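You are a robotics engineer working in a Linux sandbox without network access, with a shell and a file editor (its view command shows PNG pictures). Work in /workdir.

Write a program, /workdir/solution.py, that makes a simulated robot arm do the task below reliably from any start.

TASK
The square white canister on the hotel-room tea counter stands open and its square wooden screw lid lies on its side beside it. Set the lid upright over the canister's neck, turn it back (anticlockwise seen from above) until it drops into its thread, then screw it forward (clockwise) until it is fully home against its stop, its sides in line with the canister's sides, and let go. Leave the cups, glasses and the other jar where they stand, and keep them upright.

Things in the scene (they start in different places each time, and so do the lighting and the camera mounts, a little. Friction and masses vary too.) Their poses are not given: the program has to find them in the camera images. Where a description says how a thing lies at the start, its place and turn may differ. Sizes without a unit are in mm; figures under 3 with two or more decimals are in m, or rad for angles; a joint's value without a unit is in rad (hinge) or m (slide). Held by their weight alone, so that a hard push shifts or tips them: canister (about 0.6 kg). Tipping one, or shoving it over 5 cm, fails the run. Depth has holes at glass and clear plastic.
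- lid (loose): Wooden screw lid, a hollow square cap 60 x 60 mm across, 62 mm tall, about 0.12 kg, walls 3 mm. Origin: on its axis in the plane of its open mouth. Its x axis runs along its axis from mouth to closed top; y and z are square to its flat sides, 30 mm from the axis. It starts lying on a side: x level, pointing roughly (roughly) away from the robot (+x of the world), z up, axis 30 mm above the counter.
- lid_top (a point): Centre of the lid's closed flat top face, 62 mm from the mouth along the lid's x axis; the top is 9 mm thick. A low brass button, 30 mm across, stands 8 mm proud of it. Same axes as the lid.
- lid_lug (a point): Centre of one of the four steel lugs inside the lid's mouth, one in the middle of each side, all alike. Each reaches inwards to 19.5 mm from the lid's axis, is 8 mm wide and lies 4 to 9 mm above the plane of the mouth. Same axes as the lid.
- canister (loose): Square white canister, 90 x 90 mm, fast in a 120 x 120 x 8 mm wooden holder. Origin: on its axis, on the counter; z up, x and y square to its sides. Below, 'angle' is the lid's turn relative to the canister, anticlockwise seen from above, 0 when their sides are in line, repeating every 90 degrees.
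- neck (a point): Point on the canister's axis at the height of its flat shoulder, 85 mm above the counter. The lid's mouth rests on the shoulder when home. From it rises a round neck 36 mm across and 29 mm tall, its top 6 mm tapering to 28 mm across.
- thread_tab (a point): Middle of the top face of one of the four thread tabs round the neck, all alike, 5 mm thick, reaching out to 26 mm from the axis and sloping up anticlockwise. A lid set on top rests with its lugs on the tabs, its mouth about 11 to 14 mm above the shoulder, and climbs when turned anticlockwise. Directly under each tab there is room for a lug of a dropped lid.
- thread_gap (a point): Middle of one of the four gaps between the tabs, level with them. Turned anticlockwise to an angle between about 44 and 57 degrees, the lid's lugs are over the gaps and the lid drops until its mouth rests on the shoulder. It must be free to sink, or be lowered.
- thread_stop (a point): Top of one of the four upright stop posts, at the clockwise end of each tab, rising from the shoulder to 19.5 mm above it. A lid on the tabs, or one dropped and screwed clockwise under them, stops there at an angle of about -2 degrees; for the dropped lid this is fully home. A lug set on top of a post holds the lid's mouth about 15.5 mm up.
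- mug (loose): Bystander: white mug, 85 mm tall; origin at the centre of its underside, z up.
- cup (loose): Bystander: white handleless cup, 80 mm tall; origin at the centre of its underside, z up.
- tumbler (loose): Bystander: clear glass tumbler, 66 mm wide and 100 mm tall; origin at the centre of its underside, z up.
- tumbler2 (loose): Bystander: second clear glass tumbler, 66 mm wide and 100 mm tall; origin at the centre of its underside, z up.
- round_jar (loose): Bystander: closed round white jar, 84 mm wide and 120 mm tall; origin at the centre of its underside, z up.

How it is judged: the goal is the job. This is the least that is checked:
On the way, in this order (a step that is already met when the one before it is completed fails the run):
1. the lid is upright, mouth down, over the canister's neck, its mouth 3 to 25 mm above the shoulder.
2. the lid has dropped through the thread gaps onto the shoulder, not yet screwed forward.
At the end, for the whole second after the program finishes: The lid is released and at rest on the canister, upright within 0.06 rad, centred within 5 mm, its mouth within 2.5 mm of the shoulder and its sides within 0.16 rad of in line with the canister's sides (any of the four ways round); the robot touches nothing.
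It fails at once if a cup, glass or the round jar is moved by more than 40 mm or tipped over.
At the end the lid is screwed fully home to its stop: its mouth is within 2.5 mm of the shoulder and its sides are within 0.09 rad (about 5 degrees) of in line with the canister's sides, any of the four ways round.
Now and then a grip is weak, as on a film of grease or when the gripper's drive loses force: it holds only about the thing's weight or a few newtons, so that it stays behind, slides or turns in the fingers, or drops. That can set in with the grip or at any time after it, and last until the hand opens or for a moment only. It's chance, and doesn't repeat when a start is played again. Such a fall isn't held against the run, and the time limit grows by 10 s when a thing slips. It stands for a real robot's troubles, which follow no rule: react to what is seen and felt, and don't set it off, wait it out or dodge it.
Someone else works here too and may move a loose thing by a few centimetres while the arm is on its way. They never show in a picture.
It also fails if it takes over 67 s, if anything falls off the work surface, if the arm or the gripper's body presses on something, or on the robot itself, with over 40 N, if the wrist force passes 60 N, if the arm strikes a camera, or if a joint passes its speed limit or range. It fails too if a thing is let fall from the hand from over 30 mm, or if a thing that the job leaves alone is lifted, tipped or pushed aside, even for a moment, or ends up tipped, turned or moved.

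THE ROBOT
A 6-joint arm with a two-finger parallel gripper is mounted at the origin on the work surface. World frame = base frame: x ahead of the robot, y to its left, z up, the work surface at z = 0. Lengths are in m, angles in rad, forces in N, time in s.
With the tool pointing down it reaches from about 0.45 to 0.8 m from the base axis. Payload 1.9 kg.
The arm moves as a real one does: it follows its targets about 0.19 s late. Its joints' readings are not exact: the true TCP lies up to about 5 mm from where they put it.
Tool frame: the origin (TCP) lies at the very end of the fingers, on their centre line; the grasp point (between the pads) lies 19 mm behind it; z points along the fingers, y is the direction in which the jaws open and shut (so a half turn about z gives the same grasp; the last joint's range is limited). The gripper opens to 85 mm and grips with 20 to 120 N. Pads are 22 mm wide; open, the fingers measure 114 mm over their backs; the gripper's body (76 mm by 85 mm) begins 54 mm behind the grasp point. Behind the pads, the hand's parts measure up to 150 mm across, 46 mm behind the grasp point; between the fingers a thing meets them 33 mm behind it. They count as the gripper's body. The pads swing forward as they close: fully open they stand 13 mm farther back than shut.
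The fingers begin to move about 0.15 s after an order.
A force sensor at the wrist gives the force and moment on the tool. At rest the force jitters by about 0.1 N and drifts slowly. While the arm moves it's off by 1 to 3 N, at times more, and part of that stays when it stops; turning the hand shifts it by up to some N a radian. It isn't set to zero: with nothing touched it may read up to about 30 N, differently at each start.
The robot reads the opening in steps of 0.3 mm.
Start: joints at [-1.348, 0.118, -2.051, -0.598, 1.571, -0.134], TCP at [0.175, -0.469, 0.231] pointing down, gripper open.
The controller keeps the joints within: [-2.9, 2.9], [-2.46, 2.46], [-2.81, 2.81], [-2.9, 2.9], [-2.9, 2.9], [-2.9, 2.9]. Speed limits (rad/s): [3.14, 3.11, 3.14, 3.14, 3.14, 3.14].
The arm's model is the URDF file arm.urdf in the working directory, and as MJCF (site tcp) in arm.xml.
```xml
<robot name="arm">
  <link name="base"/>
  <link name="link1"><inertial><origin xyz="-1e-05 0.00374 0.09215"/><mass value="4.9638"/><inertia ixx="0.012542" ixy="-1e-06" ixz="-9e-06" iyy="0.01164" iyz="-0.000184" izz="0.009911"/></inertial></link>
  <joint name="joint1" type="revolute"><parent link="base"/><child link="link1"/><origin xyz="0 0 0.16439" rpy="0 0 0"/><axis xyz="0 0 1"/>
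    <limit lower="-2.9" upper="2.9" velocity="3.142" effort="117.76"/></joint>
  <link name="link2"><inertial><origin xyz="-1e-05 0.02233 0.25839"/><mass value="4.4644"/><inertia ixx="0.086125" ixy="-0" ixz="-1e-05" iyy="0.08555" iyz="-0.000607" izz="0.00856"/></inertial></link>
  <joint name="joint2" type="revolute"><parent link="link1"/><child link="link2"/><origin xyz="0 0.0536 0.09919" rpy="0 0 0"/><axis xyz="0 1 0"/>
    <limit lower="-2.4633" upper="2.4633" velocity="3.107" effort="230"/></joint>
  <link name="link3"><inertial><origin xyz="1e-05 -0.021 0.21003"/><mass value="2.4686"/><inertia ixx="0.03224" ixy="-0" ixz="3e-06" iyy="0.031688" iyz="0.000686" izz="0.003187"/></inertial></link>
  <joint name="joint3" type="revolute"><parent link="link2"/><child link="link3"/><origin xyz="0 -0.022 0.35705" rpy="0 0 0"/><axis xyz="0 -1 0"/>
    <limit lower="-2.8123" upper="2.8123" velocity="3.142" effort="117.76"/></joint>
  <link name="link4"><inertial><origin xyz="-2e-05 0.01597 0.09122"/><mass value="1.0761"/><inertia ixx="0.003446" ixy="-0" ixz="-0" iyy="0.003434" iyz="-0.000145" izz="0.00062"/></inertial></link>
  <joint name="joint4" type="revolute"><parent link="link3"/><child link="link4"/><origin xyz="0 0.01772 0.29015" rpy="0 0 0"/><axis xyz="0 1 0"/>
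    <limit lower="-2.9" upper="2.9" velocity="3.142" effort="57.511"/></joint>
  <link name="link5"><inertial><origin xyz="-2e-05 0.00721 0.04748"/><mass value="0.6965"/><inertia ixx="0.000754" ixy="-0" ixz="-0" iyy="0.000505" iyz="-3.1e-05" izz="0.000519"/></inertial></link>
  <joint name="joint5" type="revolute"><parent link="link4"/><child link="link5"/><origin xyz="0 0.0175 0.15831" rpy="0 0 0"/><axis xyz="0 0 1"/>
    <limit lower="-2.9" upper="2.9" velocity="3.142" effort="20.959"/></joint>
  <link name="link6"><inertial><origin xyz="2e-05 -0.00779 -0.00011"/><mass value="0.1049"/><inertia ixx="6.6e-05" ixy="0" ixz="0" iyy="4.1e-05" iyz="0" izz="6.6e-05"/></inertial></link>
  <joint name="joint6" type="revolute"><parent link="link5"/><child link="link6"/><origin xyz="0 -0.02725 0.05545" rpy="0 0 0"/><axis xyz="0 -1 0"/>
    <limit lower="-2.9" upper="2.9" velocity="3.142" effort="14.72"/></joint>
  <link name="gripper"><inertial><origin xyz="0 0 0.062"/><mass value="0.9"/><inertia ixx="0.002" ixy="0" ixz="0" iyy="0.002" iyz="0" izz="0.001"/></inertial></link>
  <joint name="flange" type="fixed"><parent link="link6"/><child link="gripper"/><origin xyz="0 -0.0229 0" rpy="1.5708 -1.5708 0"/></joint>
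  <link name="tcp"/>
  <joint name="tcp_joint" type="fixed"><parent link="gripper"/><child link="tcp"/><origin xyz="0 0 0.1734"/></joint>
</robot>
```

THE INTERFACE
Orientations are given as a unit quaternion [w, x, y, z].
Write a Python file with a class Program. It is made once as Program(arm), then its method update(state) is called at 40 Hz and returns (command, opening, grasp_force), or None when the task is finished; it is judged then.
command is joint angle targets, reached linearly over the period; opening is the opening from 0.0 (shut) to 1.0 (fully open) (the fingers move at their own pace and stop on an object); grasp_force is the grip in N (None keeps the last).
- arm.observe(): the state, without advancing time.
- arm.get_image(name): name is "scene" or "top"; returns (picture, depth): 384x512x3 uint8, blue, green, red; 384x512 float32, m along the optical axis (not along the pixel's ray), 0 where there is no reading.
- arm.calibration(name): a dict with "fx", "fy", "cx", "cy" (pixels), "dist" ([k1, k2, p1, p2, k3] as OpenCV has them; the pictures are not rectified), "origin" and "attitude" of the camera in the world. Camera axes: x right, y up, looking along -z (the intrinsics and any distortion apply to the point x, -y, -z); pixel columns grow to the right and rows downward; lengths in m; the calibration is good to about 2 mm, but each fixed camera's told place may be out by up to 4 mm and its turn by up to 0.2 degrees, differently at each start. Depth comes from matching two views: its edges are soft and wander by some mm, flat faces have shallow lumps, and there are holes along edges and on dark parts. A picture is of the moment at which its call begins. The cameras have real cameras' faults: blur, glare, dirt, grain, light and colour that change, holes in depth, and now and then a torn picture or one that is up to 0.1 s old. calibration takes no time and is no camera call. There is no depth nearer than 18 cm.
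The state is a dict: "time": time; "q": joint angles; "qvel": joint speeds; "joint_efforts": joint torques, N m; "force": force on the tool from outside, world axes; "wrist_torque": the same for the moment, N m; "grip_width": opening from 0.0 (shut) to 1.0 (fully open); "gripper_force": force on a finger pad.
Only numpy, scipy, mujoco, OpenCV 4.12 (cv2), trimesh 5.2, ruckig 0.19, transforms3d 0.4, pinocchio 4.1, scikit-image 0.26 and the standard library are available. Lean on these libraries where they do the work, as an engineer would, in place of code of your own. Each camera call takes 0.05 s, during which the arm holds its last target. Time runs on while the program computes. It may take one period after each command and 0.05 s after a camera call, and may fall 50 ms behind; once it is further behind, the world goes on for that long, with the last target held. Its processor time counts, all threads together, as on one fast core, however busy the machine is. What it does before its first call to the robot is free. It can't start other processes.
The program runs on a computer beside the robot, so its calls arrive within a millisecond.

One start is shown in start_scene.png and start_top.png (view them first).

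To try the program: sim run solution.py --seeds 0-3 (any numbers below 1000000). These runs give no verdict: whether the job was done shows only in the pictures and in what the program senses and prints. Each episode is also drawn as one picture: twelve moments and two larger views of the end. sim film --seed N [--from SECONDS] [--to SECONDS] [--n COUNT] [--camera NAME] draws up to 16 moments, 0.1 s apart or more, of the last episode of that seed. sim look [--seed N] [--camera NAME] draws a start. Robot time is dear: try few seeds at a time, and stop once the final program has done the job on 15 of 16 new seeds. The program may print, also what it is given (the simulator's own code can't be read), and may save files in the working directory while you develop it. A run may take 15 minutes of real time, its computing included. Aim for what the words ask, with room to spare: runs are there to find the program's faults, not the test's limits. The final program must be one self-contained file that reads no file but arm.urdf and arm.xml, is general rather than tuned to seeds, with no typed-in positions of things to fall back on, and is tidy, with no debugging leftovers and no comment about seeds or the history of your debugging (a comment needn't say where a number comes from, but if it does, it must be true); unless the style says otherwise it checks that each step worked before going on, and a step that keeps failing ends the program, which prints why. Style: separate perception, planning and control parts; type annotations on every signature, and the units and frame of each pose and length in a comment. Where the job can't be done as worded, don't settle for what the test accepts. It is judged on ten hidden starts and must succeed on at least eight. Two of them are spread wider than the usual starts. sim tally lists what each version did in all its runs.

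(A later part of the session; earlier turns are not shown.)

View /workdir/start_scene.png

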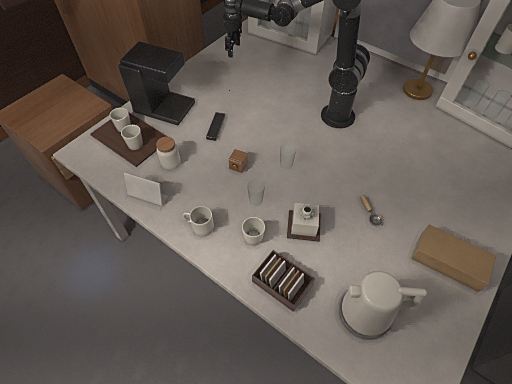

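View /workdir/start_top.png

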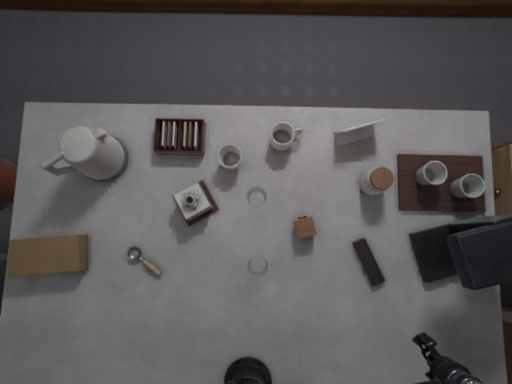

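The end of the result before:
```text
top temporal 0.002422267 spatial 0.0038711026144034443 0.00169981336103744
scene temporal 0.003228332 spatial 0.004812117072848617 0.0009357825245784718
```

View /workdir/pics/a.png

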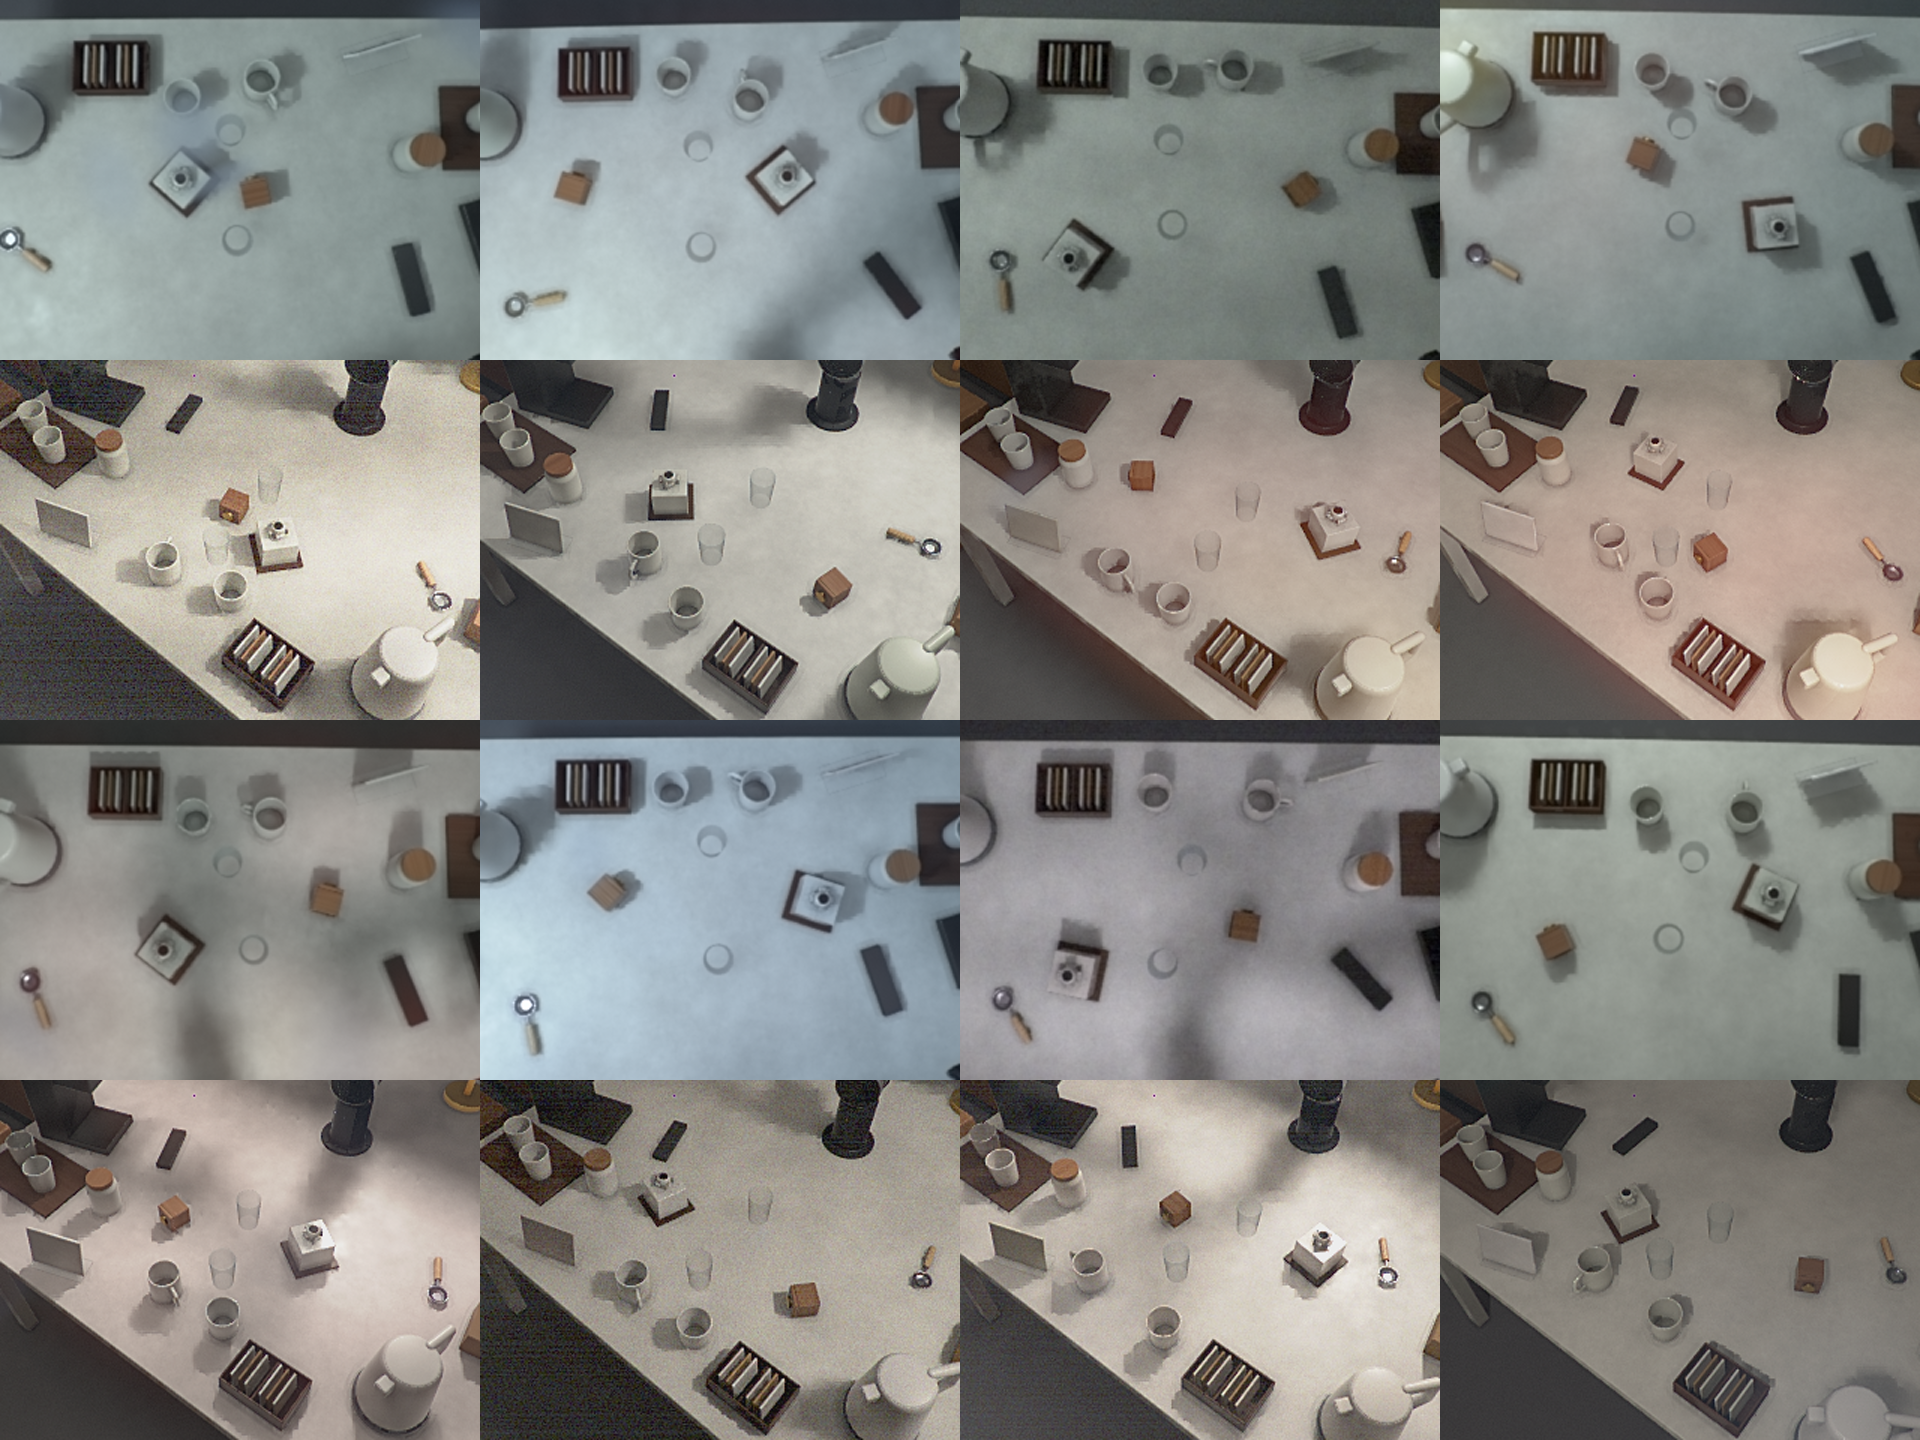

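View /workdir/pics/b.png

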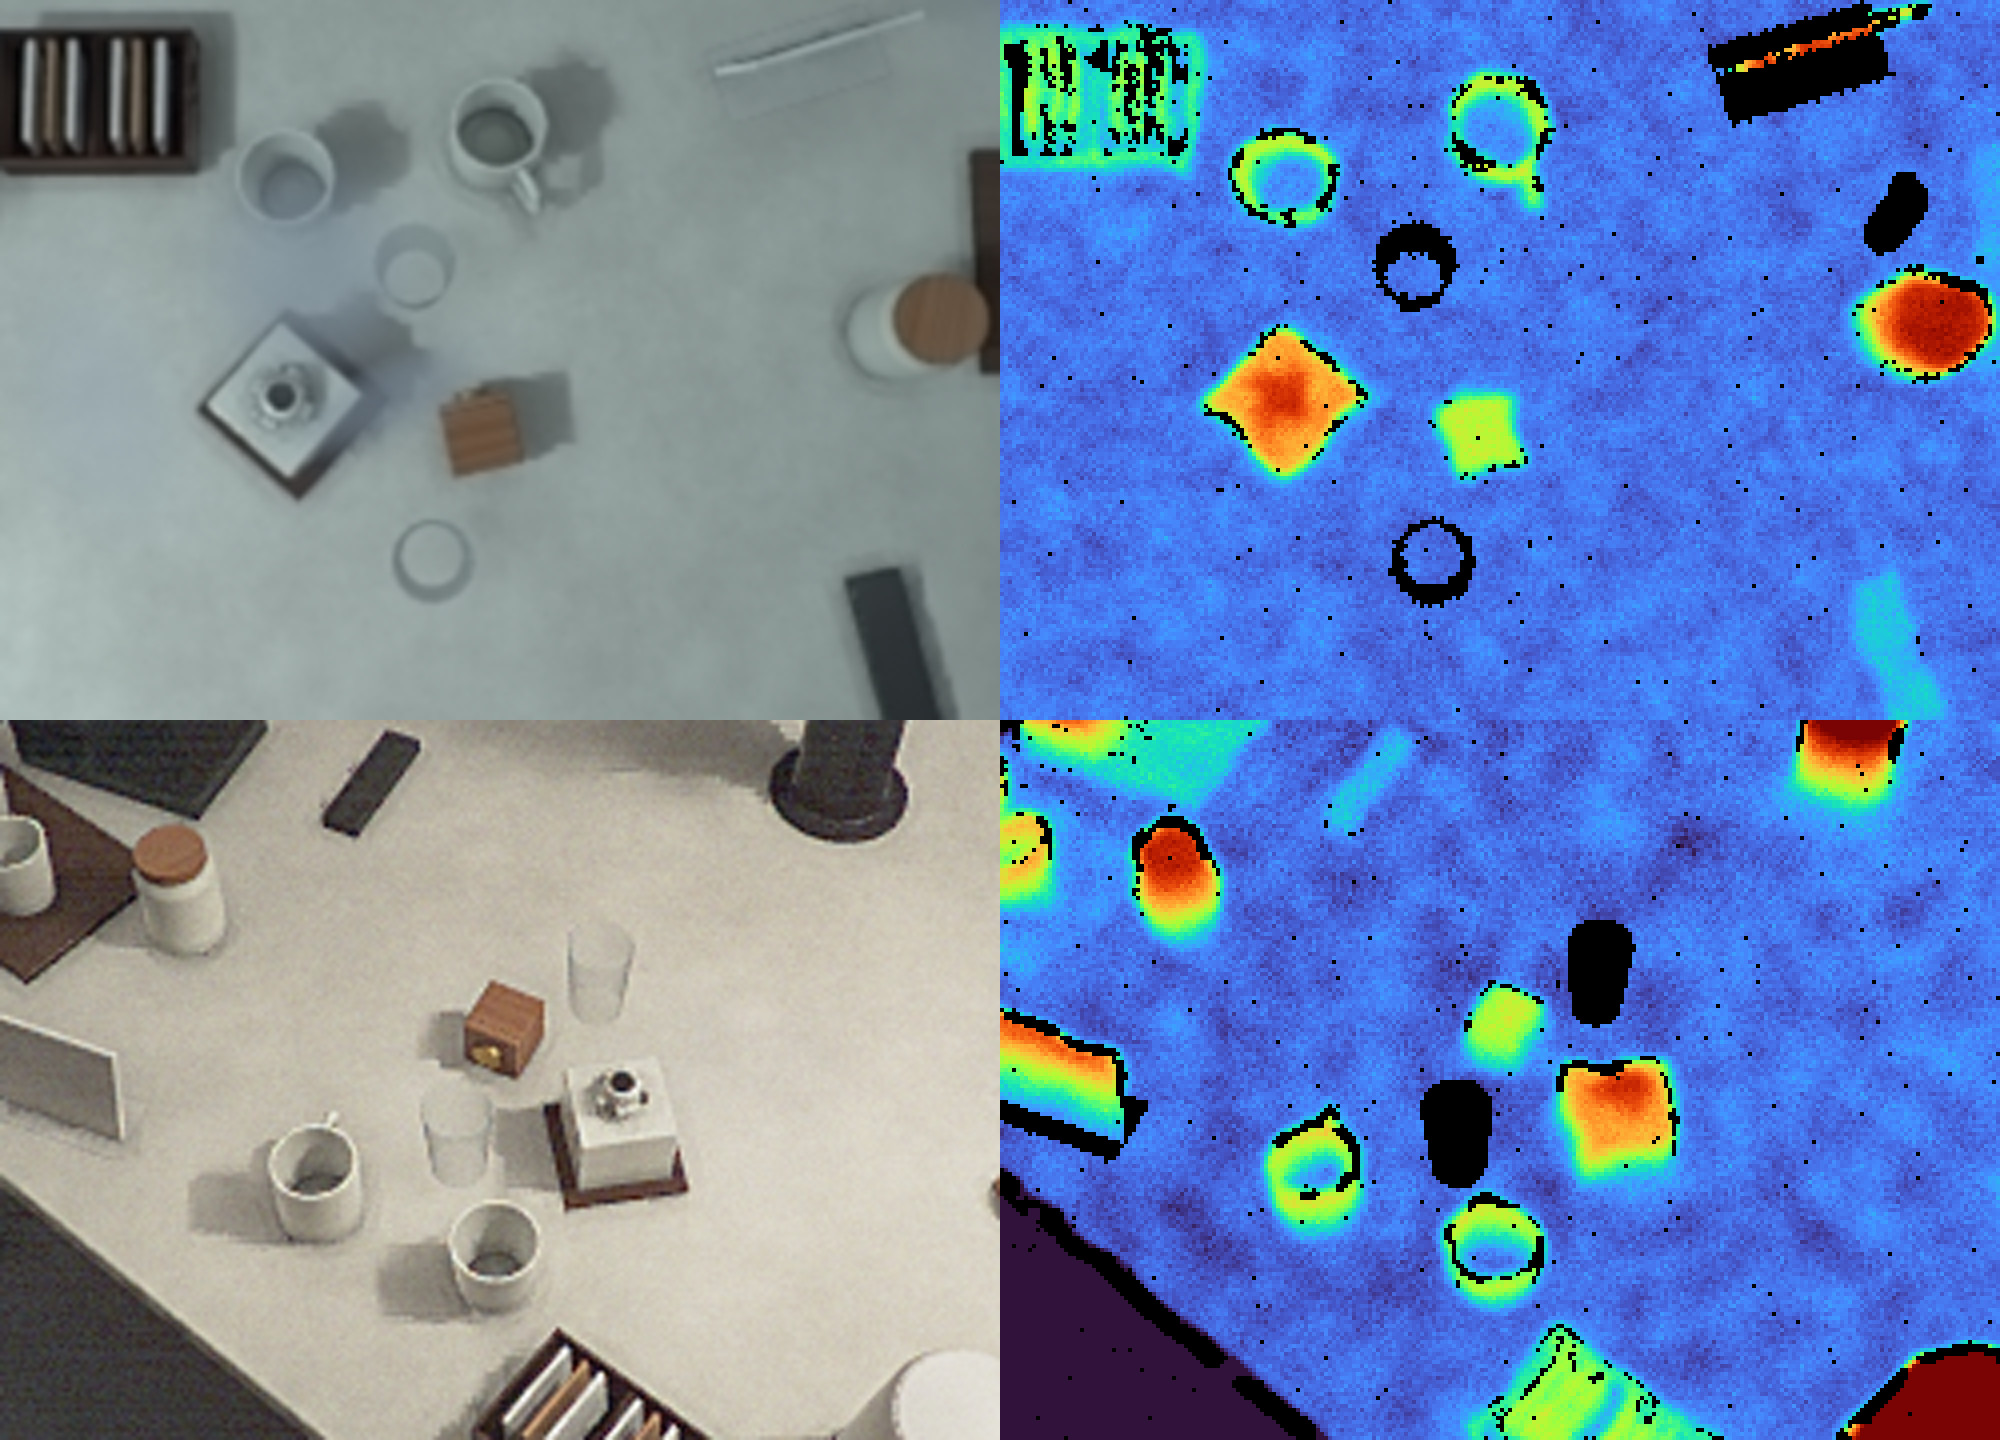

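```bash
cd /workdir; cat > v2.py <<'E'
import pickle,numpy as np,cv2
pts={1:((781-480,178),(573-480,187),(670-480,492-360),(832-480,587-360)),2:((1076-960,256),(1301-960,188),(1332-960,527-360),(1141-960,475-360)),5:((815-480,900-720),(607-480,891-720),(666-480,1195-1080),(803-480,1299-1080))}
rows=[]
for i,p in pts.items():
    d=pickle.load(open(f'data/s{i}.pkl','rb'));r=[]
    for k,(u,v) in enumerate(p):
        n='top' if k<2 else 'scene'
        u=int(u/1.5+100);v=int(v/1.5+(90 if k<2 else 80))
        im=np.median([x[0] for x in d[n]['im']],0).astype('u1')
        r.append(cv2.resize(im[v-30:v+30,u-30:u+30],None,fx=8,fy=8,interpolation=0))
    rows.append(np.hstack(r))
cv2.imwrite('pics/a.png',np.vstack(rows))
for i in range(8):
    d=pickle.load(open(f'data/s{i}.pkl','rb'))
    for n in ('top','scene'):
        g=[cv2.cvtColor(x[0],6).astype('f4') for x in d[n]['im']]
        print(i,n,[np.round(cv2.phaseCorrelate(g[0],x)[0],2).tolist() for x in g[1:]],[round(float(x.mean()),1) for x in g])
E
python3 v2.py; sim look --seed 1; ls pics
```

View /workdir/pics/a.png

```text
0 top [[-0.0, -0.01], [0.01, -0.01], [0.0, -0.01], [-0.01, -0.0]] [113.0, 113.0, 113.0, 113.0, 113.0]
0 scene [[0.0, -0.0], [-0.01, -0.0], [0.01, 0.0], [-0.02, 0.01]] [132.5, 128.6, 121.2, 128.8, 125.0]
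1 top [[-0.01, 0.01], [-0.01, 0.0], [-0.01, 0.0], [-0.0, 0.01]] [119.7, 119.7, 119.7, 119.7, 119.7]
1 scene [[-0.01, -0.01], [-0.01, -0.0], [-0.02, 0.01], [-0.01, 0.01]] [111.9, 98.7, 99.4, 98.6, 99.7]
2 top [[0.01, 0.0], [-0.01, -0.01], [0.01, -0.02], [0.0, -0.01]] [94.1, 94.5, 94.3, 94.2, 94.6]
2 scene [[0.0, 0.0], [0.0, -0.0], [0.01, -0.0], [0.01, -0.01]] [110.3, 120.8, 110.6, 110.0, 103.9]
3 top [[0.0, 0.01], [-0.01, -0.0], [-0.0, 0.01], [0.0, -0.0]] [103.0, 103.0, 103.0, 103.0, 103.0]
3 scene [[0.0, 0.0], [0.01, -0.01], [0.0, -0.0], [0.01, 0.01]] [115.5, 130.8, 123.4, 119.5, 128.9]
4 top [[-0.0, 0.0], [-0.01, 0.01], [-0.0, 0.01], [-0.0, 0.0]] [98.4, 98.9, 98.8, 98.4, 99.0]
4 scene [[-0.01, -0.01], [0.0, -0.0], [-0.01, -0.0], [-0.0, -0.01]] [104.1, 103.8, 100.3, 104.3, 100.8]
5 top [[-0.01, 0.0], [-0.0, -0.0], [0.0, -0.01], [0.0, -0.01]] [126.8, 126.8, 126.8, 126.8, 126.8]
5 scene [[0.0, 0.0], [0.01, 0.03], [0.03, 0.01], [-0.0, -0.02]] [100.4, 100.5, 100.1, 100.5, 100.2]
6 top [[-0.0, 0.0], [-0.01, -0.0], [-0.01, 0.01], [-0.01, 0.01]] [100.9, 100.4, 100.5, 100.6, 100.2]
6 scene [[0.0, 0.02], [-0.0, 0.02], [-0.01, 0.02], [0.0, 0.0]] [119.7, 119.6, 119.6, 110.3, 119.7]
7 top [[0.01, -0.0], [-0.0, -0.01], [0.0, 0.0], [0.0, 0.0]] [102.8, 102.6, 102.7, 102.6, 102.6]
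7 scene [[-0.0, -0.0], [-0.01, -0.01], [0.01, -0.0], [-0.0, -0.0]] [84.6, 81.4, 87.8, 94.9, 88.0]
picture: /workdir/pics/look_1.png
a.png
b.png
look_1.png
```

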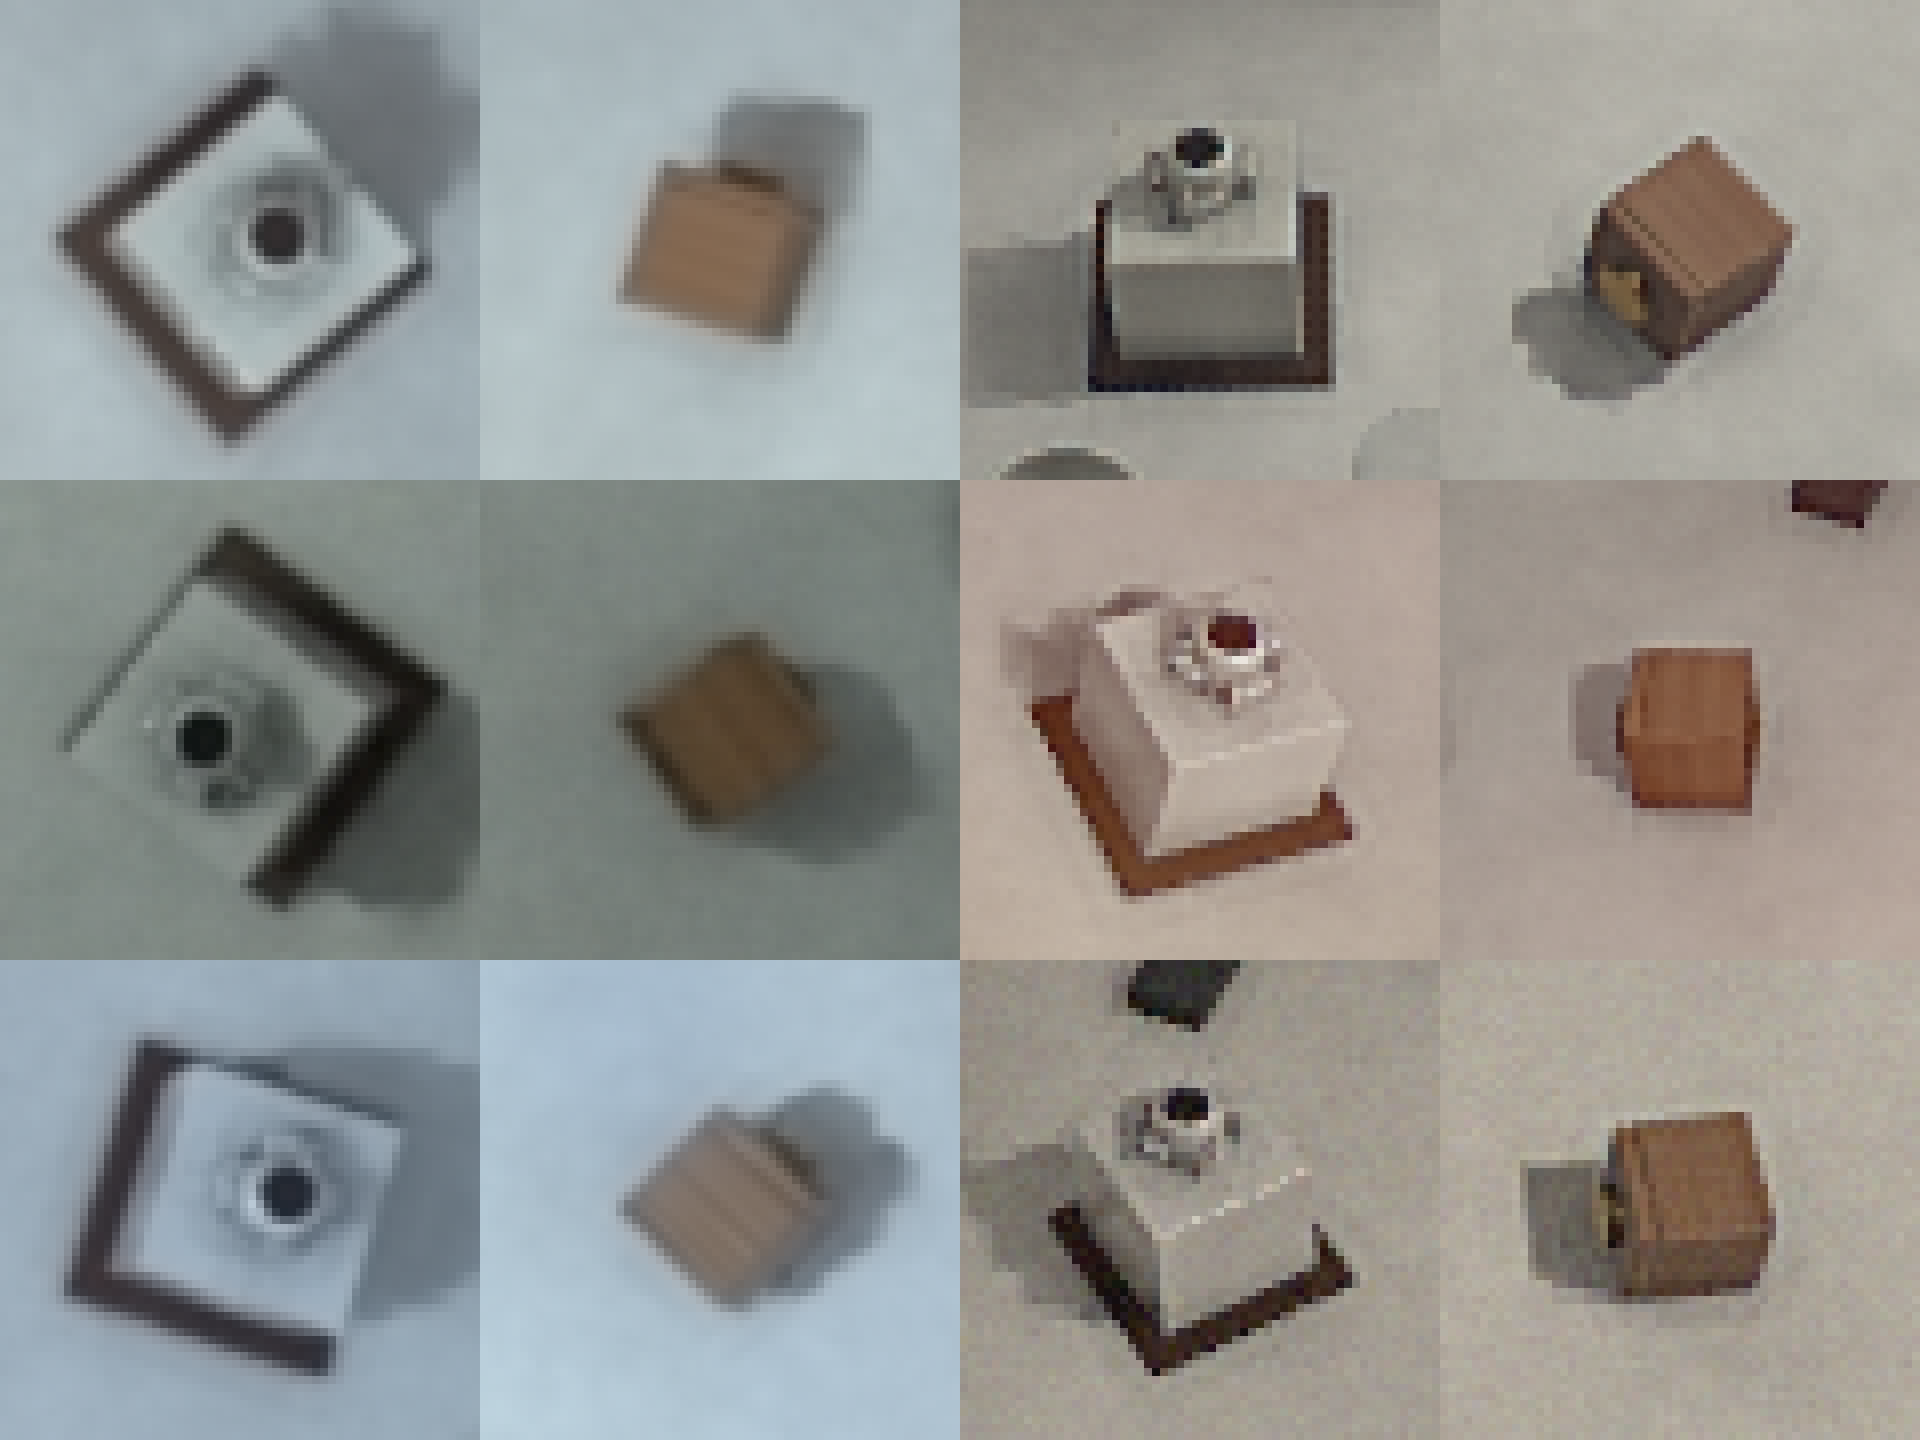

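```bash
cd /workdir; mkdir -p src; cat > src/a_head.py <<'E'
"""Stand a square screw lid upright, set it on its canister and screw it home.

The program looks, does whatever the lid's present state calls for, and looks again:
a lid that is not upright is tipped by a quarter turn on a free patch of counter, an
upright one is carried to the neck, and one on the neck is turned back, dropped and
screwed forward.

Units are m, rad, s and N. A Pose is a 4x4 transform, given in the world (base) frame
unless its comment names another. The lid's frame here has its origin in the centre of
the mouth and z along the axis towards the closed top. The canister's has its origin on
the counter and z up. The tool's has z along the fingers and y across the jaws.
"""
from __future__ import annotations

from collections import deque
from dataclasses import dataclass
from itertools import product
from typing import Any, Callable, Generator, Iterable, Optional, Sequence

import cv2
import mujoco
import numpy as np
from ruckig import InputParameter, Ruckig, Trajectory
from scipy.interpolate import CubicSpline
from scipy.spatial import cKDTree
from scipy.spatial.transform import Rotation
from skimage.feature import peak_local_max

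cv2.setNumThreads(1)

Array = np.ndarray
Pose = np.ndarray
Command = tuple[Array, float, float]        # joint targets (rad), opening (0..1), grip (N)
Steps = Generator[Command, None, Any]       # an action: one command per period

PERIOD = 0.025
QUARTER = np.pi / 2

# Sizes of the things, m.
LID_WIDTH, LID_HEIGHT, LID_WALL = 0.060, 0.062, 0.003
BUTTON_RADIUS, BUTTON_HEIGHT = 0.015, 0.008
CANISTER_WIDTH, HOLDER_WIDTH, HOLDER_HEIGHT = 0.090, 0.120, 0.008
SHOULDER_Z, NECK_TOP_Z = 0.085, 0.114       # above the counter
GLASS_RADIUS, GLASS_HEIGHT = 0.033, 0.100


class StepFailed(Exception):
    """A step did not work; the message says why."""


def shift(x: float = 0.0, y: float = 0.0, z: float = 0.0) -> Pose:
    """Pure translation, m."""
    pose = np.eye(4)
    pose[:3, 3] = x, y, z
    return pose


def turn(axis: str, angle: float) -> Pose:
    """Pure rotation about 'x', 'y' or 'z', rad."""
    pose = np.eye(4)
    pose[:3, :3] = cv2.Rodrigues(angle * np.eye(3)["xyz".index(axis)])[0]
    return pose


def moved(pose: Pose, offset: Sequence[float], yaw: float = 0.0) -> Pose:
    """The pose turned about the vertical through its origin (rad), then offset (world, m)."""
    result = turn("z", yaw) @ pose
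    result[:3, 3] = pose[:3, 3] + offset
    return result


def apply(pose: Pose, points: Array) -> Array:
    """Points (m) taken from the pose's own frame to its parent frame."""
    return points @ pose[:3, :3].T + pose[:3, 3]


def yaw_of(pose: Pose) -> float:
    """Heading of the pose's y axis, less a quarter turn, rad; 0 for an unturned pose."""
    return float(np.arctan2(-pose[0, 1], pose[1, 1]))


def wrap(angle: float, period: float = 2 * np.pi) -> float:
    """The equivalent angle nearest to zero, rad."""
    return (angle + period / 2) % period - period / 2


def lid_centre(lid: Pose) -> Array:
    """Middle of the lid's box, world, m."""
    return apply(lid, np.array([0.0, 0.0, LID_HEIGHT / 2]))


E
cat > src/b_perc.py <<'E'
# --------------------------------------------------------------------------------------
# Perception
# --------------------------------------------------------------------------------------

Face = tuple[Array, Array, str]             # corners (own frame, m), normal, colour patch
Shape = Callable[[Array], list[Face]]       # eye (own frame, m) -> faces, back to front

CELL = 0.004                                # search grid over the counter, world, m
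GRID = np.stack(np.meshgrid(np.arange(0.16, 0.90, CELL), np.arange(-0.56, 0.56, CELL),
                            indexing="ij"), axis=-1)


def ring(radius: float, count: int, z: float) -> Array:
    """Corners of a regular polygon about the z axis, m; four give an axis-aligned square."""
    angles = (np.arange(count) + 0.5) * 2 * np.pi / count
    return np.stack([radius * np.cos(angles), radius * np.sin(angles), np.full(count, z)], 1)


def face(corners: Array, patch: str) -> Face:
    """A flat face from corners that run anticlockwise when seen from outside."""
    return corners, np.cross(corners[1] - corners[0], corners[2] - corners[1]), patch


def prism(name: str, low: Array, high: Array, side_patches: int) -> list[Face]:
    """Sides and top of the solid between two rings."""
    n = len(low)
    sides = [face(np.array([low[i - 1], low[i], high[i], high[i - 1]]),
                  f"{name} side {i * side_patches // n}") for i in range(n)]
    return sides + [face(high, f"{name} top")]


def square(width: float, z: float) -> Array:
    """Corners of a square about the z axis, m."""
    return ring(width / np.sqrt(2), 4, z)


LID_BOX = (prism("lid", square(LID_WIDTH, 0), square(LID_WIDTH, LID_HEIGHT), 4)
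           + [face(square(LID_WIDTH, 0)[::-1], "rim"),
              face(square(LID_WIDTH - 2 * LID_WALL, 0)[::-1], "mouth")])
LID_BUTTON = prism("button", ring(BUTTON_RADIUS, 12, LID_HEIGHT),
                   ring(BUTTON_RADIUS, 12, LID_HEIGHT + BUTTON_HEIGHT), 1)
CANISTER_FACES = (
    prism("holder", square(HOLDER_WIDTH, 0), square(HOLDER_WIDTH, HOLDER_HEIGHT), 1)
    + prism("body", square(CANISTER_WIDTH, HOLDER_HEIGHT), square(CANISTER_WIDTH, SHOULDER_Z), 4)
    + prism("neck", ring(0.018, 12, SHOULDER_Z), ring(0.018, 12, NECK_TOP_Z - 0.005), 1)
    + [face(ring(0.0115, 12, NECK_TOP_Z), "opening")])


def lid_shape(eye: Array) -> list[Face]:
    """The button is in front of the box only for an eye beyond the closed top."""
    return LID_BOX + LID_BUTTON if eye[2] > LID_HEIGHT else LID_BUTTON + LID_BOX


def canister_shape(eye: Array) -> list[Face]:
    """From any eye above it, the canister's higher parts hide its lower ones."""
    return CANISTER_FACES


class Camera:
    """A fixed camera's geometry."""

    def __init__(self, calibration: dict[str, Any], blur: float) -> None:
        c = calibration
        self.blur = blur                                    # of its pictures, pixels
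        self.origin = np.array(c["origin"], float)          # world, m
        self.axes = (Rotation.from_quat(c["attitude"], scalar_first=True).as_matrix()
                     * [1, -1, -1])                         # OpenCV camera axes, world
        self.focal = np.array([c["fx"], c["fy"]])
        self.centre = np.array([c["cx"], c["cy"]])
        self.dist = np.array(c["dist"], float)
        matrix = np.array([[c["fx"], 0, c["cx"]], [0, c["fy"], c["cy"]], [0, 0, 1]])
        pixels = np.stack(np.meshgrid(np.arange(512.0), np.arange(384.0)), axis=-1)
        flat = cv2.undistortPoints(pixels.reshape(-1, 1, 2), matrix, self.dist)
        rays = np.dstack([flat.reshape(384, 512, 2), np.ones((384, 512))]) @ self.axes.T
        self.rays = rays.astype(np.float32)                 # world, per m of depth
        self.grid_pixels: dict[float, Array] = {}

    def project(self, points: Array) -> Array:
        """Pixels (column, row) of world points (m)."""
        local = (points - self.origin) @ self.axes
        x, y = local[..., 0] / local[..., 2], local[..., 1] / local[..., 2]
        k1, k2, p1, p2, k3 = self.dist
        r2 = x * x + y * y
        gain = 1 + r2 * (k1 + r2 * (k2 + r2 * k3)) + 2 * (p1 * y + p2 * x)
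        return np.stack([x * gain + p2 * r2, y * gain + p1 * r2], -1) * self.focal + self.centre

    def on_grid(self, picture: Array, z: float) -> Array:
        """The picture resampled on GRID, raised to height z (m)."""
        if z not in self.grid_pixels:
            points = np.dstack([GRID, np.full(GRID.shape[:2], z)])
            self.grid_pixels[z] = self.project(points).astype(np.float32)
        return cv2.remap(picture.astype(np.float32), self.grid_pixels[z], None, cv2.INTER_LINEAR)

    def silhouette(self, solids: Iterable[Array]) -> Array:
        """Mask of the pixels covered by convex solids, each given as world points (m)."""
        mask = np.zeros(self.rays.shape[:2], np.uint8)
        for points in solids:
            pixels = np.round(self.project(points)).astype(np.int32)
            cv2.fillConvexPoly(mask, cv2.convexHull(pixels), 1)
        return mask > 0


class View:
    """What one camera sees of a still scene, from the median of three pictures."""

    def __init__(self, camera: Camera, shots: list[tuple[Array, Array]],
                 arm_solids: list[Array]) -> None:
        colour, depth = (np.maximum(np.minimum(a, b), np.minimum(np.maximum(a, b), c))
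                         for a, b, c in zip(*shots))
        self.camera = camera
        self.hidden = camera.silhouette(arm_solids)         # pixels the arm may cover
        self.holes = depth <= 0
        self.points = camera.origin.astype(np.float32) + camera.rays * depth[..., None]
        self.height = self.points[..., 2]                   # both world, m
        counter = np.abs(self.height[::6, ::6]) < 0.015
        self.height -= np.median(self.height[::6, ::6][counter])
        white = np.median(colour[::6, ::6][counter], axis=0)
        self.colour = colour / white.astype(np.float32)     # the counter is (1, 1, 1)

    def surface_evidence(self, low: float, high: float, z: float) -> Array:
        """On GRID at height z: +1 where a surface lies from low to high (m), -1 below it."""
        votes = (self.height < high) * np.where(self.height > low, 1.0, -1.0)
        return self.camera.on_grid(votes * ~(self.hidden | self.holes), z)

    def wood_evidence(self, z: float) -> Array:
        """On GRID at height z (m): +1 where there is light wood near that height, else -1."""
        blue, green, red = cv2.split(cv2.blur(self.colour, (3, 3)))
        wood = (red > 1.3 * blue) & (red > 1.17 * green) & (red - blue > 0.12)
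        level = self.holes | ((self.height > z - 0.025) & (self.height < z + 0.05))
        return self.camera.on_grid(np.where(wood & level, 1.0, -1.0) * ~self.hidden, z)


@dataclass
class Fit:
    """A shape matched to one view."""
    pose: Pose          # world as that camera has it, m
    cost: float         # edge contrast that the shape leaves unexplained
    quality: float      # share of the edge contrast along the shape that it explains


class ShapeFitter:
    """Refines a pose to a fraction of a pixel by drawing the shape and comparing edges.

    Each face gets whichever flat colour suits the picture best, so lighting does not matter.
    """

    ZOOM = 6                                    # drawing resolution, per pixel
    STEP = np.array([0.0008, 0.0008, 0.02])     # differencing steps: x, y (m), yaw (rad)
    CHANNELS = np.array([[0.15, 0.15, 0.15], [-0.7, 0, 0.7], [-0.4, 0.8, -0.4]], np.float32)
    OUTLIER = 0.03                              # contrast per pixel

    def __init__(self, view: View, shape: Shape, centre: Array, radius: float,
                 cover: Sequence[Array] = ()) -> None:
        """Works within radius of centre and ignores what the cover solids hide (world, m)."""
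        self.camera, self.shape = view.camera, shape
        half = int(radius * self.camera.focal[0] / np.linalg.norm(centre - self.camera.origin)) + 5
        self.size = 2 * half
        self.corner = np.clip(self.camera.project(centre).astype(int) - half, 0,
                              np.array(view.hidden.shape[::-1]) - self.size)
        column, row = self.corner
        window = np.s_[row:row + self.size, column:column + self.size]
        self.picture = view.colour[window] @ self.CHANNELS.T
        hidden = (view.hidden | self.camera.silhouette(cover))[window].astype(np.uint8)
        self.usable = np.tile(cv2.dilate(hidden, np.ones((3, 3)))[1:-1, 1:-1].ravel() == 0, 2)

    def edges(self, layers: Array, blur: float) -> Array:
        """Smoothed gradients at the usable pixels, one column per layer."""
        smooth = cv2.GaussianBlur(layers, (0, 0), blur).reshape(layers.shape)
        both = np.stack([smooth[1:-1, 2:] - smooth[1:-1, :-2],
                         smooth[2:, 1:-1] - smooth[:-2, 1:-1]])
        return both.reshape(-1, layers.shape[2])[self.usable] / 2

    def draw(self, pose: Pose, patches: list[str]) -> Array:
        """How much of each pixel each colour patch covers."""
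        eye = (self.camera.origin - pose[:3, 3]) @ pose[:3, :3]
        faces = [f for f in self.shape(eye) if f[1] @ (eye - f[0][0]) > 0]
        pixels = self.camera.project(apply(pose, np.vstack([f[0] for f in faces])))
        fine = np.round(16 * ((pixels - self.corner + 0.5) * self.ZOOM - 0.5)).astype(np.int32)
        canvas = np.zeros((self.size * self.ZOOM,) * 2, np.uint8)
        start = 0
        for corners, _, patch in faces:
            cv2.fillConvexPoly(canvas, fine[start:start + len(corners)],
                               patches.index(patch) + 1, shift=4)
            start += len(corners)
        rows, columns = np.nonzero(canvas)
        bins = ((rows // self.ZOOM * self.size + columns // self.ZOOM) * len(patches)
                + canvas[rows, columns] - 1)
        counts = np.bincount(bins, minlength=self.size ** 2 * len(patches))
        return counts.reshape(self.size, self.size, -1).astype(np.float32) / self.ZOOM ** 2

    def refine(self, pose: Pose, smoothing: float = 0.6, rounds: int = 5) -> Fit:
        """Robust Gauss-Newton over x, y and yaw; more smoothing (pixels) reaches further."""
        if self.usable.mean() < 0.2:
            return Fit(pose, 0.0, 0.0)
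        patches = sorted({f[2] for f in self.shape(np.zeros(3))})
        blur = float(np.hypot(smoothing, self.camera.blur))
        seen = self.edges(self.picture, smoothing)
        weight = np.ones((len(seen), 1), np.float32)
        for remaining in range(rounds, -1, -1):
            drawn = self.edges(self.draw(pose, patches), blur)
            for _ in range(2):
                weighted = (drawn * weight).T
                colours = np.linalg.solve(weighted @ drawn + 0.003 * np.eye(len(patches)),
                                          weighted @ seen).astype(np.float32)
                model = drawn @ colours
                misfit = np.sum((seen - model) ** 2, axis=1, keepdims=True) / self.OUTLIER ** 2
                weight = 1 / (1 + misfit)
            if remaining == 0:
                break
            slopes = [self.edges(self.draw(moved(pose, (x, y, 0), yaw), patches) @ colours, blur)
                      for x, y, yaw in np.vstack([np.diag(self.STEP), -np.diag(self.STEP)])]
            root = np.sqrt(weight)
            jacobian = np.stack([((a - b) * root / 2).ravel()
                                 for a, b in zip(slopes[:3], slopes[3:])], axis=1)
            step = np.linalg.lstsq(jacobian, ((seen - model) * root).ravel(), rcond=1e-4)[0]
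            x, y, yaw = np.clip(1.3 * step, -8, 8) * self.STEP
            pose = moved(pose, (x, y, 0), yaw)
            if np.abs(step).max() < 0.1:
                break
        along = np.abs(drawn).max(axis=1) > 0.02
        contrast = np.sum(seen[along] ** 2) / self.OUTLIER ** 2
        quality = 1 - misfit[along].sum() / contrast if along.sum() > 40 else 0.0
        return Fit(pose, float(np.log1p(misfit).sum()), float(quality))


def square_kernel(width: float, yaw: float) -> Array:
    """GRID filter that gives the mean over a square (m, rad)."""
    steps = np.arange(-26, 27) * CELL
    local = np.stack(np.meshgrid(steps, steps, indexing="ij"), -1) @ turn("z", yaw)[:2, :2]
    return (np.abs(local).max(axis=-1) < width / 2).astype(np.float32)


def best_square(evidence: Array, width: float, allowed: Array) -> tuple[float, Pose]:
    """Score (at most 1) and counter-level pose of the best free-standing square of evidence."""
    found = []
    for yaw in np.arange(8) * QUARTER / 8:
        inside = square_kernel(width, yaw)
        border = square_kernel(width + 0.044, yaw) - square_kernel(width + 0.012, yaw)
        kernel = 0.6 * inside / inside.sum() - 0.4 * border / border.sum()
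        score = np.where(allowed, cv2.filter2D(evidence, -1, kernel), -1)
        cell = np.unravel_index(score.argmax(), score.shape)
        found.append((float(score[cell]), shift(*GRID[cell]) @ turn("z", yaw)))
    return max(found, key=lambda item: item[0])


def pooled(evidence: list[Array]) -> Array:
    """Mean evidence of those cameras that have any, cell by cell."""
    return sum(evidence) / np.maximum(sum(np.abs(e) for e in evidence), 1)


def spot_canister(views: list[View], near: Optional[Pose]) -> Pose:
    """Rough pose of the canister, from its square shoulder in the depth pictures."""
    evidence = pooled([v.surface_evidence(0.068, 0.105, SHOULDER_Z) for v in views])
    if near is None:
        necks = pooled([v.surface_evidence(0.092, 0.125, 0.105) for v in views])
        allowed = cv2.blur(necks, (5, 5)) > 0
    else:
        allowed = np.linalg.norm(GRID - near[:2, 3], axis=-1) < 0.09
    score, pose = best_square(evidence, CANISTER_WIDTH, allowed)
    DBG('can score', score)
    if score < 0.3:
        raise StepFailed("the canister is not to be seen")
    return pose


def fit_canister(view: View, guesses: list[Pose], cover: Sequence[Array] = ()) -> Fit:
    """The canister as one camera sees it, starting from the better of some rough poses."""
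    fitter = ShapeFitter(view, canister_shape, guesses[0][:3, 3] + [0, 0, 0.045], 0.1, cover)
    rough = min((fitter.refine(guess, 1.6, 5) for guess in guesses), key=lambda fit: fit.cost)
    return fitter.refine(rough.pose)


def resting_lids(x: float, y: float, yaw: float) -> list[Pose]:
    """The lid's poses on a square of counter (world, m, rad): upright, mouth up, four sides."""
    centred = shift(z=-LID_HEIGHT / 2)
    poses = [shift(x, y) @ turn("z", yaw),
             shift(x, y, LID_HEIGHT + BUTTON_HEIGHT) @ turn("z", yaw) @ turn("y", np.pi)]
    return poses + [shift(x, y, LID_WIDTH / 2) @ turn("z", yaw + k * QUARTER)
                    @ turn("y", QUARTER) @ centred for k in range(4)]


def find_glasses(views: list[View]) -> Array:
    """Centres (world x, y, m) at which a tumbler would explain the holes in the depth."""
    outline = np.zeros((19, 19), np.float32)
    cv2.circle(outline, (9, 9), round((GLASS_RADIUS - 0.004) / CELL), 1.0)
    outline /= outline.sum()
    heights = (0.02, 0.05, 0.08)
    hits, looks = (sum(cv2.filter2D(v.camera.on_grid(mask, z), -1, outline)
                       for v, mask in zip(views, masks) for z in heights) / len(heights)
                   for masks in ([v.holes & ~v.hidden for v in views], [~v.hidden for v in views]))
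    score = hits / np.maximum(looks, 0.8)
    cells = peak_local_max(score, min_distance=12, threshold_abs=0.65, exclude_border=False)
    DBG('glass', score[cells[:, 0], cells[:, 1]].round(2))
    return GRID[cells[:, 0], cells[:, 1]]


E
cat > t1.py <<'E'
import pickle,time
def DBG(*a): print('   ',*a)
exec(open('src/a_head.py').read()+open('src/b_perc.py').read())
np.set_printoptions(precision=1,suppress=True,linewidth=160)
f=lambda p,c=None:np.r_[(p[:2,3] if c is None else c[:2])*1e3,np.degrees(wrap(yaw_of(p),QUARTER))]
for i in range(8):
    d=pickle.load(open(f'data/s{i}.pkl','rb'))
    cams={n:Camera(d[n]['cal'],b) for n,b in (('top',.9),('scene',.3))}
    t=time.process_time()
    V=[View(cams[n],d[n]['im'][:3],[]) for n in cams]
    g=spot_canister(V,None)
    F=[fit_canister(v,[g]) for v in V]
    print(i,'can',f(g),f(F[0].pose),'d',f(F[1].pose)-f(F[0].pose),[round(x.quality,2) for x in F],round(time.process_time()-t,2))
    t=time.process_time()
    s,g=best_square(pooled([v.wood_evidence(.031) for v in V]),.064,np.ones(GRID.shape[:2],bool))
    A=[]
    for v in V:
        ft=ShapeFitter(v,lid_shape,lid_centre(g),.06)
        r=ft.refine(g,1.4,6)
        A.append([ft.refine(p,.6,3) for p in resting_lids(*r.pose[:2,3],yaw_of(r.pose))])
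        print('      ',np.array([a.cost for a in A[-1]]))
    k=np.argmin([a.cost+b.cost for a,b in zip(*A)]);F=[a[k] for a in A]
    e=[f(x.pose,lid_centre(x.pose)) for x in F]
    print('  lid',round(s,2),f(g),e[0],'d',e[1]-e[0],F[0].pose[:3,2],[round(x.quality,2) for x in F],round(time.process_time()-t,2))
    print('  ',find_glasses(V).round(3).tolist())
E
python3 t1.py
```

```text
    can score 0.9278476238250732
0 can [560.  92. -45.] [560.6  90.9 -41.6] d [-11.6  -1.8  -0.4] [0.75, 0.74] 0.22
       [379.8 361.  349.5 383.7 375.9 379.4]
       [944.2 948.6 891.1 971.3 930.6 943.2]
  lid 0.84 [532. -68.   0.] [533.3 -70.3  12.5] d [-11.5  -0.1   0. ] [1.  0.2 0. ] [0.74, 0.8] 0.23
    glass [0.8 0.8]
   [[0.668, -0.012], [0.432, -0.028]]
    can score 0.8237054347991943
1 can [ 560. -168.  -45.] [ 557.1 -167.6   38.6] d [ 5.8 -7.5 -0. ] [0.91, 0.83] 0.23
       [560.6 544.5 421.8 564.3 462.9 491.9]
       [608.1 642.6 557.1 679.9 616.2 648.6]
  lid 0.91 [548. 308.   0.] [545.4 311.8 -14.1] d [ 5.9 -5.5 -2.6] [ 1.  -0.2  0. ] [0.8, 0.81] 0.26
    glass [0.8 0.8]
   [[0.632, 0.02], [0.412, 0.02]]
    can score 0.9114394783973694
2 can [388. 244. -45.] [386.5 241.  -35.5] d [-5.1  4.1  0.2] [0.87, 0.82] 0.21
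       [309.3 304.8 312.5 311.4 305.1 289.9]
       [321.6 322.2 325.3 310.8 317.8 279.8]
  lid 0.86 [ 540.  -272.    33.8] [ 542.7 -274.9   35.8] d [-3.   9.  -0.3] [ 0.6 -0.8  0. ] [0.83, 0.9] 0.21
    glass [0.8 0.8]
   [[0.644, 0.036], [0.456, 0.028]]
    can score 0.8186603784561157
3 can [ 448.  -216.    11.2] [ 442.3 -223.2    7. ] d [2.  1.7 0.3] [0.91, 0.88] 0.23
       [569.1 558.8 565.7 536.4 559.3 522.9]
       [429.1 420.7 439.2 408.7 428.  408.2]
  lid 0.92 [600.   76.  -22.5] [596.7  76.  -19.4] d [2.4 2.2 0.3] [ 0.9 -0.3  0. ] [0.65, 0.85] 0.25
    glass [0.9 0.8]
   [[0.664, -0.012], [0.44, -0.012]]
    can score 0.9341276288032532
4 can [448. 144. -45.] [450.5 147.5 -36.3] d [-9.2 -5.   0.1] [0.88, 0.64] 0.22
       [397.8 386.5 353.5 380.9 393.1 392.2]
       [486.7 495.6 459.2 500.9 481.9 487.1]
  lid 0.87 [ 568. -216.    0.] [ 568.4 -212.3  -14.9] d [-5.7 -7.4 -0.6] [ 1.  -0.3  0. ] [0.76, 0.8] 0.25
    glass [0.9 0.8]
   [[0.648, 0.012], [0.456, -0.044]]
    can score 0.8672286868095398
5 can [ 548.  -252.   -22.5] [ 546.1 -251.6  -18.3] d [-0.3 -7.7 -0.3] [0.9, 0.81] 0.19
       [540.6 536.7 504.5 528.8 535.7 539.5]
       [784.6 793.9 740.4 810.5 765.3 798.2]
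  lid 0.83 [568. 220.   0.] [568.5 215.6  22.7] d [  1.7   2.5 -66.2] [0.9 0.4 0. ] [0.54, 0.8] 0.27
    glass [0.9 0.8]
   [[0.68, -0.016], [0.424, -0.028]]
    can score 0.8501389622688293
6 can [404.  240.  -11.3] [399.  241.9 -10.7] d [3.9 0.8 0.1] [0.87, 0.72] 0.24
       [284.4 264.5 214.7 293.5 275.  293.8]
       [483.2 490.7 461.  506.  472.5 484.3]
  lid 0.91 [ 508. -140.    0.] [ 505.9 -137.9  -10.7] d [5.7 0.9 0. ] [ 1.  -0.2  0. ] [0.89, 0.81] 0.25
    glass [0.9 0.9]
   [[0.652, -0.02], [0.428, 0.044]]
    can score 0.8795534372329712
7 can [ 576.  -208.   -22.5] [ 573.8 -210.5  -23.6] d [-8.2  2.1 -0.5] [0.88, 0.85] 0.22
       [401.9 390.1 324.5 403.6 376.8 407.6]
       [434.2 403.6 353.3 332.8 340.4 418.2]
  lid 0.76 [448. 268.   0.] [456.8 264.3  27.9] d [-7.9  7.6 -4.7] [0.9 0.5 0. ] [0.82, 0.73] 0.27
    glass [0.9 0.8]
   [[0.652, -0.04], [0.472, 0.012]]
```

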